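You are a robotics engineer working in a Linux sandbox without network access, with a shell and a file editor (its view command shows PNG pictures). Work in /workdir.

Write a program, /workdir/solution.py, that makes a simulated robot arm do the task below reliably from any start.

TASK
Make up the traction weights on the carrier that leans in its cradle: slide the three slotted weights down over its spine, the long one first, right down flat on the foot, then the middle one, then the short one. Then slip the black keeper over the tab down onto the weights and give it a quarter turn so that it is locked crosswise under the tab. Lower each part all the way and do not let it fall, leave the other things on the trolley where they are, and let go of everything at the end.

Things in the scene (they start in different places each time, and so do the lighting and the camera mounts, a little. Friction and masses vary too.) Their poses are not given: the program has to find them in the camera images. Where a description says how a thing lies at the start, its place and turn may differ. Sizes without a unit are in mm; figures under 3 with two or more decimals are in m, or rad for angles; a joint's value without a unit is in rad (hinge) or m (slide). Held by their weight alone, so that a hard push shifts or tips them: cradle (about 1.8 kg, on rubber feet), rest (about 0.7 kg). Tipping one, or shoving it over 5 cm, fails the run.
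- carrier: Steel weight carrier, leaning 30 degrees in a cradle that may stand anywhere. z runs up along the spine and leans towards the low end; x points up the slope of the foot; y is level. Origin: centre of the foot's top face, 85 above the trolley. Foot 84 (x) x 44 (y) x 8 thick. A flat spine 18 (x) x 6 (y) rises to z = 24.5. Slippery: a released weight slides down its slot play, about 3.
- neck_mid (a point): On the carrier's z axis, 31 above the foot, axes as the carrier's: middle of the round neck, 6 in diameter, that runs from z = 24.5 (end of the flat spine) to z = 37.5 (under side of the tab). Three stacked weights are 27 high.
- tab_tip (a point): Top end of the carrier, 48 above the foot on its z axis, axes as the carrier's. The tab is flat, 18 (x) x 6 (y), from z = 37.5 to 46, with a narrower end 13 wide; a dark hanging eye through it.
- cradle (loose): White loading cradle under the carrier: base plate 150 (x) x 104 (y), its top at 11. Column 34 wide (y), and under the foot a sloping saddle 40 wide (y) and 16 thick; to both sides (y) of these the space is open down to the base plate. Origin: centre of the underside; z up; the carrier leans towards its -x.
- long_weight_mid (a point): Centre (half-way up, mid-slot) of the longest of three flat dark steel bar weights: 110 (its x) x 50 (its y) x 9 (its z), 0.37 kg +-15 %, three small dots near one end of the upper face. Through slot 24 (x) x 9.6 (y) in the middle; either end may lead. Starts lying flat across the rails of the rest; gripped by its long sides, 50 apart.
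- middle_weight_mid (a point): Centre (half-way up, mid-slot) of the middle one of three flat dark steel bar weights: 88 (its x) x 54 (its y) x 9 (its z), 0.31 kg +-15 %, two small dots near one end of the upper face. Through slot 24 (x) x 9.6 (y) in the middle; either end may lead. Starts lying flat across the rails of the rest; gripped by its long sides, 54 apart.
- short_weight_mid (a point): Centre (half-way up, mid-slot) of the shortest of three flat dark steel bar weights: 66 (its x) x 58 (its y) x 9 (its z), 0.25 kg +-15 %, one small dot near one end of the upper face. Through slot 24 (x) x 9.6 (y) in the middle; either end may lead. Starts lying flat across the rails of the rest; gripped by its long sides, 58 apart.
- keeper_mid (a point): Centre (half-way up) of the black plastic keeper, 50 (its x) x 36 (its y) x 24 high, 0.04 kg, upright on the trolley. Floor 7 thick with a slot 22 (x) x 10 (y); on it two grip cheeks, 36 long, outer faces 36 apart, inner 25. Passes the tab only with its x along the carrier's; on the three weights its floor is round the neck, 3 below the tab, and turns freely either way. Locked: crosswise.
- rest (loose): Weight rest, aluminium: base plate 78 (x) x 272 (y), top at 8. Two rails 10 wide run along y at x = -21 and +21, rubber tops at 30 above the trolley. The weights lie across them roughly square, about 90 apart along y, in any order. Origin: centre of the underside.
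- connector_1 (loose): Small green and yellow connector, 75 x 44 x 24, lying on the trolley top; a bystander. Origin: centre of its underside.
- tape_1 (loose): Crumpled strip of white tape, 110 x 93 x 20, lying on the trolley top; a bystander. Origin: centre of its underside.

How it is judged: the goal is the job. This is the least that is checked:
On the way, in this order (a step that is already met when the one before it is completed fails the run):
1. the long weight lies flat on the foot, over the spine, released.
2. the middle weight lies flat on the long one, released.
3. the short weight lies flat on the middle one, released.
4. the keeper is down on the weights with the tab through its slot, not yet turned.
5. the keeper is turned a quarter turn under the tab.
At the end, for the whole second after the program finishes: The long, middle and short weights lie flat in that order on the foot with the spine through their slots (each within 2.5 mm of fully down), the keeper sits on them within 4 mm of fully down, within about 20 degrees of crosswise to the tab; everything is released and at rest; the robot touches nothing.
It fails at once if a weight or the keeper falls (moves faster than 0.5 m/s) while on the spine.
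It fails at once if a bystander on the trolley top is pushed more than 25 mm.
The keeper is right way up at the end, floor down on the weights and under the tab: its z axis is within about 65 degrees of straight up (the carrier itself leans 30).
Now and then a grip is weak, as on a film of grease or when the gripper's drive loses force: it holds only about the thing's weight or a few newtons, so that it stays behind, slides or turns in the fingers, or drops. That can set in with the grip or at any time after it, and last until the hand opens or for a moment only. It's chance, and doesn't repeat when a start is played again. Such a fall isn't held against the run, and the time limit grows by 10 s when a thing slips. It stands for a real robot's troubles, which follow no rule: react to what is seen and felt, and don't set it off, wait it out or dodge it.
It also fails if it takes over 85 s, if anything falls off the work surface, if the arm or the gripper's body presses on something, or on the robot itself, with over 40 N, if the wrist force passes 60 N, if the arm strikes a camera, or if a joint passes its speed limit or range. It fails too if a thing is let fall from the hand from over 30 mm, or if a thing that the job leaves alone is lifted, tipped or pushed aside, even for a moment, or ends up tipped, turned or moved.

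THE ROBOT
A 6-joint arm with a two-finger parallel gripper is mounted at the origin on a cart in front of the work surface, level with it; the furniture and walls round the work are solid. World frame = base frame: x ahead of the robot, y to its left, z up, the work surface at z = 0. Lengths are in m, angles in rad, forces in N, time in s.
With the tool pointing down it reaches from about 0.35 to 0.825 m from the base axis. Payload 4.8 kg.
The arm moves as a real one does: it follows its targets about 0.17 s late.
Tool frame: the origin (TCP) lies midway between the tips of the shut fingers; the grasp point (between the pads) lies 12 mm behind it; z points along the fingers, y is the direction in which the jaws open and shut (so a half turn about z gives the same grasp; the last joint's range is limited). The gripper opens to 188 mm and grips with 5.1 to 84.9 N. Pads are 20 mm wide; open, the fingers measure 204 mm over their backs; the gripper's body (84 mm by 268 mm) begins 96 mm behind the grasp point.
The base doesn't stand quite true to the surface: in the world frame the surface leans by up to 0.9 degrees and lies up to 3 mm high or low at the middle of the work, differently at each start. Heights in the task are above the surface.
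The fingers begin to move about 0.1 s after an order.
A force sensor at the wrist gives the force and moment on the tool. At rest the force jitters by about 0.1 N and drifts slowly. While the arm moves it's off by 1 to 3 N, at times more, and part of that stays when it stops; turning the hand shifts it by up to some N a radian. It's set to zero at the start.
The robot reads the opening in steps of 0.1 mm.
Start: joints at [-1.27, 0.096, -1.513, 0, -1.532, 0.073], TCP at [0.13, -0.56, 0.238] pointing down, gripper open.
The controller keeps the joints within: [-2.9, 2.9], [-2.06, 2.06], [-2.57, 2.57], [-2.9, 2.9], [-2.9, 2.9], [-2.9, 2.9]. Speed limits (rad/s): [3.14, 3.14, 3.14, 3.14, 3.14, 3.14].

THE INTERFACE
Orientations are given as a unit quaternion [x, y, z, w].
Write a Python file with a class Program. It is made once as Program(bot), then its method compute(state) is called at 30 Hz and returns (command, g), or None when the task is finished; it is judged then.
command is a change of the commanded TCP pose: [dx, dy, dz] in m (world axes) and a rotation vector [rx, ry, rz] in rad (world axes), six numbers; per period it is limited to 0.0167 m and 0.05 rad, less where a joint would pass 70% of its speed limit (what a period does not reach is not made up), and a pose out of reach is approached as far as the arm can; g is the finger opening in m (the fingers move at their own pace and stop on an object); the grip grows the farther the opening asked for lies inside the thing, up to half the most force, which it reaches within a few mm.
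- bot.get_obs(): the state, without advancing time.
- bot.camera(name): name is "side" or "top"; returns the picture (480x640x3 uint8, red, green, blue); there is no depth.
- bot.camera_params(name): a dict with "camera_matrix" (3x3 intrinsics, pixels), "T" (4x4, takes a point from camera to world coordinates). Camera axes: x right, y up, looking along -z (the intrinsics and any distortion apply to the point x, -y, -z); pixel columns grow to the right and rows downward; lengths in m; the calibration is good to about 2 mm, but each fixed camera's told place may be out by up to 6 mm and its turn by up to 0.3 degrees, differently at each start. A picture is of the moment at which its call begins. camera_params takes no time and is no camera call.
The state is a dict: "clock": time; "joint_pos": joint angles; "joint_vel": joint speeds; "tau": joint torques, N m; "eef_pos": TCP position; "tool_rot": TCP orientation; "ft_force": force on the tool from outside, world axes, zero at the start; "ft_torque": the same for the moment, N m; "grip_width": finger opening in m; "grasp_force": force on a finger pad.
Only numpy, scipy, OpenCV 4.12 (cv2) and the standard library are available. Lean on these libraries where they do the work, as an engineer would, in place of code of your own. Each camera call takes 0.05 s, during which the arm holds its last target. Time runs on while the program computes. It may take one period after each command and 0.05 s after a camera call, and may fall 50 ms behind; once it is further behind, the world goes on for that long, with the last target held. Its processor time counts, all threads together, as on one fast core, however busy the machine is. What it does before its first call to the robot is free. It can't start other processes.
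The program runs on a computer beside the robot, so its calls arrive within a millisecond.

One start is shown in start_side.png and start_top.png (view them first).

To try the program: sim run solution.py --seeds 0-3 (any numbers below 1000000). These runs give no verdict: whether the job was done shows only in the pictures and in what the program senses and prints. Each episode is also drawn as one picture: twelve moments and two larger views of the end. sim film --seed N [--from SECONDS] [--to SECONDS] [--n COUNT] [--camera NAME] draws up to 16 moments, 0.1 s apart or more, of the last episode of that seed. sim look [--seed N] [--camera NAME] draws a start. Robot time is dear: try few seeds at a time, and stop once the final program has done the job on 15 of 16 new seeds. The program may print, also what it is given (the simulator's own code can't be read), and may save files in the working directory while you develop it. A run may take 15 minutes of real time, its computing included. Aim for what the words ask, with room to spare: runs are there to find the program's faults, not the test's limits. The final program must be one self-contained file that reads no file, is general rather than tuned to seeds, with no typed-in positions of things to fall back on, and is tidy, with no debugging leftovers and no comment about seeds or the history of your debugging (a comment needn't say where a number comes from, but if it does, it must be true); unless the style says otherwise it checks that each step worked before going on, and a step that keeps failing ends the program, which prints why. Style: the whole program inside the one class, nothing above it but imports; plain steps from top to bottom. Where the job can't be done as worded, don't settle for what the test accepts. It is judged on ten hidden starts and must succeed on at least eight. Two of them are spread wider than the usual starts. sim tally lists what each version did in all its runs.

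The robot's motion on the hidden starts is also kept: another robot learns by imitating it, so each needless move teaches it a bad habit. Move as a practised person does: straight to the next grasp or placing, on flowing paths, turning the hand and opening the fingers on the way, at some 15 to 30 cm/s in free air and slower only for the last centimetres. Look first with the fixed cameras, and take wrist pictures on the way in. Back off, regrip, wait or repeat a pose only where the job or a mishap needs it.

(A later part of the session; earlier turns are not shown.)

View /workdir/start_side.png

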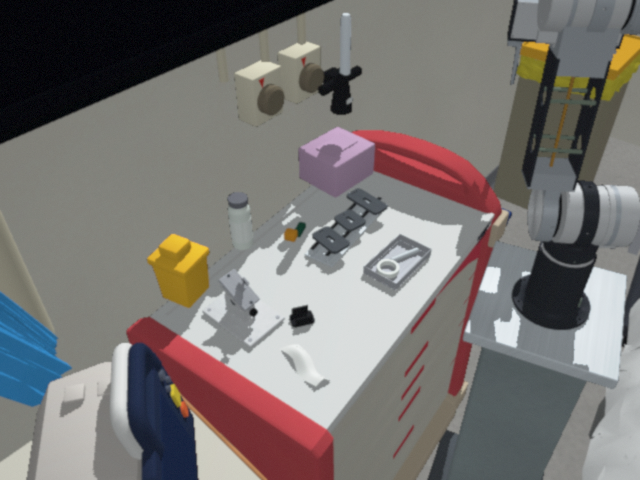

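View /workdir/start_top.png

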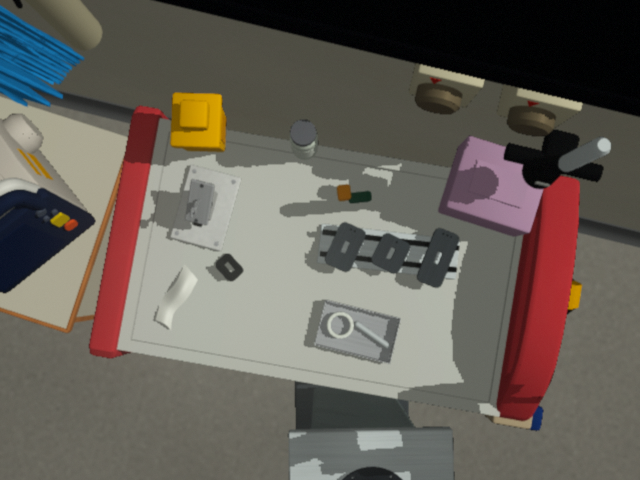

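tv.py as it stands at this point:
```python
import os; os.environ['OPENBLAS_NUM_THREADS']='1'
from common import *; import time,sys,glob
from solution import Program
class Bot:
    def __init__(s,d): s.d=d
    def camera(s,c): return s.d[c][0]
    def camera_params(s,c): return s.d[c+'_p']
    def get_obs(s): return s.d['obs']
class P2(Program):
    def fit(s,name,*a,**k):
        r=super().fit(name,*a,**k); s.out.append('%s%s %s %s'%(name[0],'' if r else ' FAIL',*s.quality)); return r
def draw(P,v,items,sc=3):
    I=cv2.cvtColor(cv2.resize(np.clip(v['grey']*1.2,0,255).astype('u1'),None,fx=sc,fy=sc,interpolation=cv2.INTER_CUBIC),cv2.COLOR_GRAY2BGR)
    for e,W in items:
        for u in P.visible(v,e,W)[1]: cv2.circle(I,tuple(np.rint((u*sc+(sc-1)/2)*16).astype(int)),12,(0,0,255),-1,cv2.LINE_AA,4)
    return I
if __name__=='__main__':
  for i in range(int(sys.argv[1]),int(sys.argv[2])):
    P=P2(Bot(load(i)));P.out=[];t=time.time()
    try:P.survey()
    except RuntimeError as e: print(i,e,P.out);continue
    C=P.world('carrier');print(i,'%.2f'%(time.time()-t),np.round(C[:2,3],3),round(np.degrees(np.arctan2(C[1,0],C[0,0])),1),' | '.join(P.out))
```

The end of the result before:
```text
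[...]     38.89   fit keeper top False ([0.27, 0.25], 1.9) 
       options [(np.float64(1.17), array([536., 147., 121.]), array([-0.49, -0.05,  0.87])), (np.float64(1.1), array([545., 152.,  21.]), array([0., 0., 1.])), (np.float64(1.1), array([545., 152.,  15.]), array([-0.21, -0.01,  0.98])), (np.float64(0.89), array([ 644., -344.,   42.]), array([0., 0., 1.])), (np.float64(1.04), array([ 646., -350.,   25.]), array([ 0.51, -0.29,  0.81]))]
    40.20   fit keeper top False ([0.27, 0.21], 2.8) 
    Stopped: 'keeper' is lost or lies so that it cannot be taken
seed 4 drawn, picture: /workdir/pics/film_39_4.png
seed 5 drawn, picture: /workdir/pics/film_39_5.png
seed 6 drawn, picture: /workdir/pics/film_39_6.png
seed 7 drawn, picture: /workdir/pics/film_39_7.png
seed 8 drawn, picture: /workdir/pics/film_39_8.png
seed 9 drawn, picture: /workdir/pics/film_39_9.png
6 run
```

```bash
cd /workdir; mkdir -p keep; for i in 4 5 6 7 8 9; do cp data/r$i.pkl keep/a$i.pkl; done; cat > recs.py <<'E'
from tv import *
o=[]
for f in sys.argv[1:]:
    L,V,lens,F=pickle.load(open(f,'rb'));S=L[-1][6];last=-9
    for k,(t,ph,c,g,tool,gap,pose,_) in enumerate(V):
        if ph.startswith('recover') and c=='top':
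            if t-last<2: continue
            last=t
            for _,_,c,g,*_ in V[k:k+2]:
                u,v=proj(dict(T=pose[c],camera_matrix=lens[c]),[S[0,3]-.06,S[1,3]-.03,.02]).astype(int)
                I=cv2.resize(np.clip(255*(g[v-80:v+80,u-80:u+80]/200.)**.7,0,255).astype('u1'),(320,320),interpolation=cv2.INTER_CUBIC);cv2.putText(I,'%s %.0f %s'%(f[5:-4],t,ph[8:]),(5,20),0,.7,0,2);o.append(I)
while len(o)%6:o.append(o[0]*0)
cv2.imwrite('z1.png',cv2.vconcat([cv2.hconcat(o[i:i+6]) for i in range(0,len(o),6)]))
E
python3 recs.py keep/a*.pkl
```

View /workdir/z1.png

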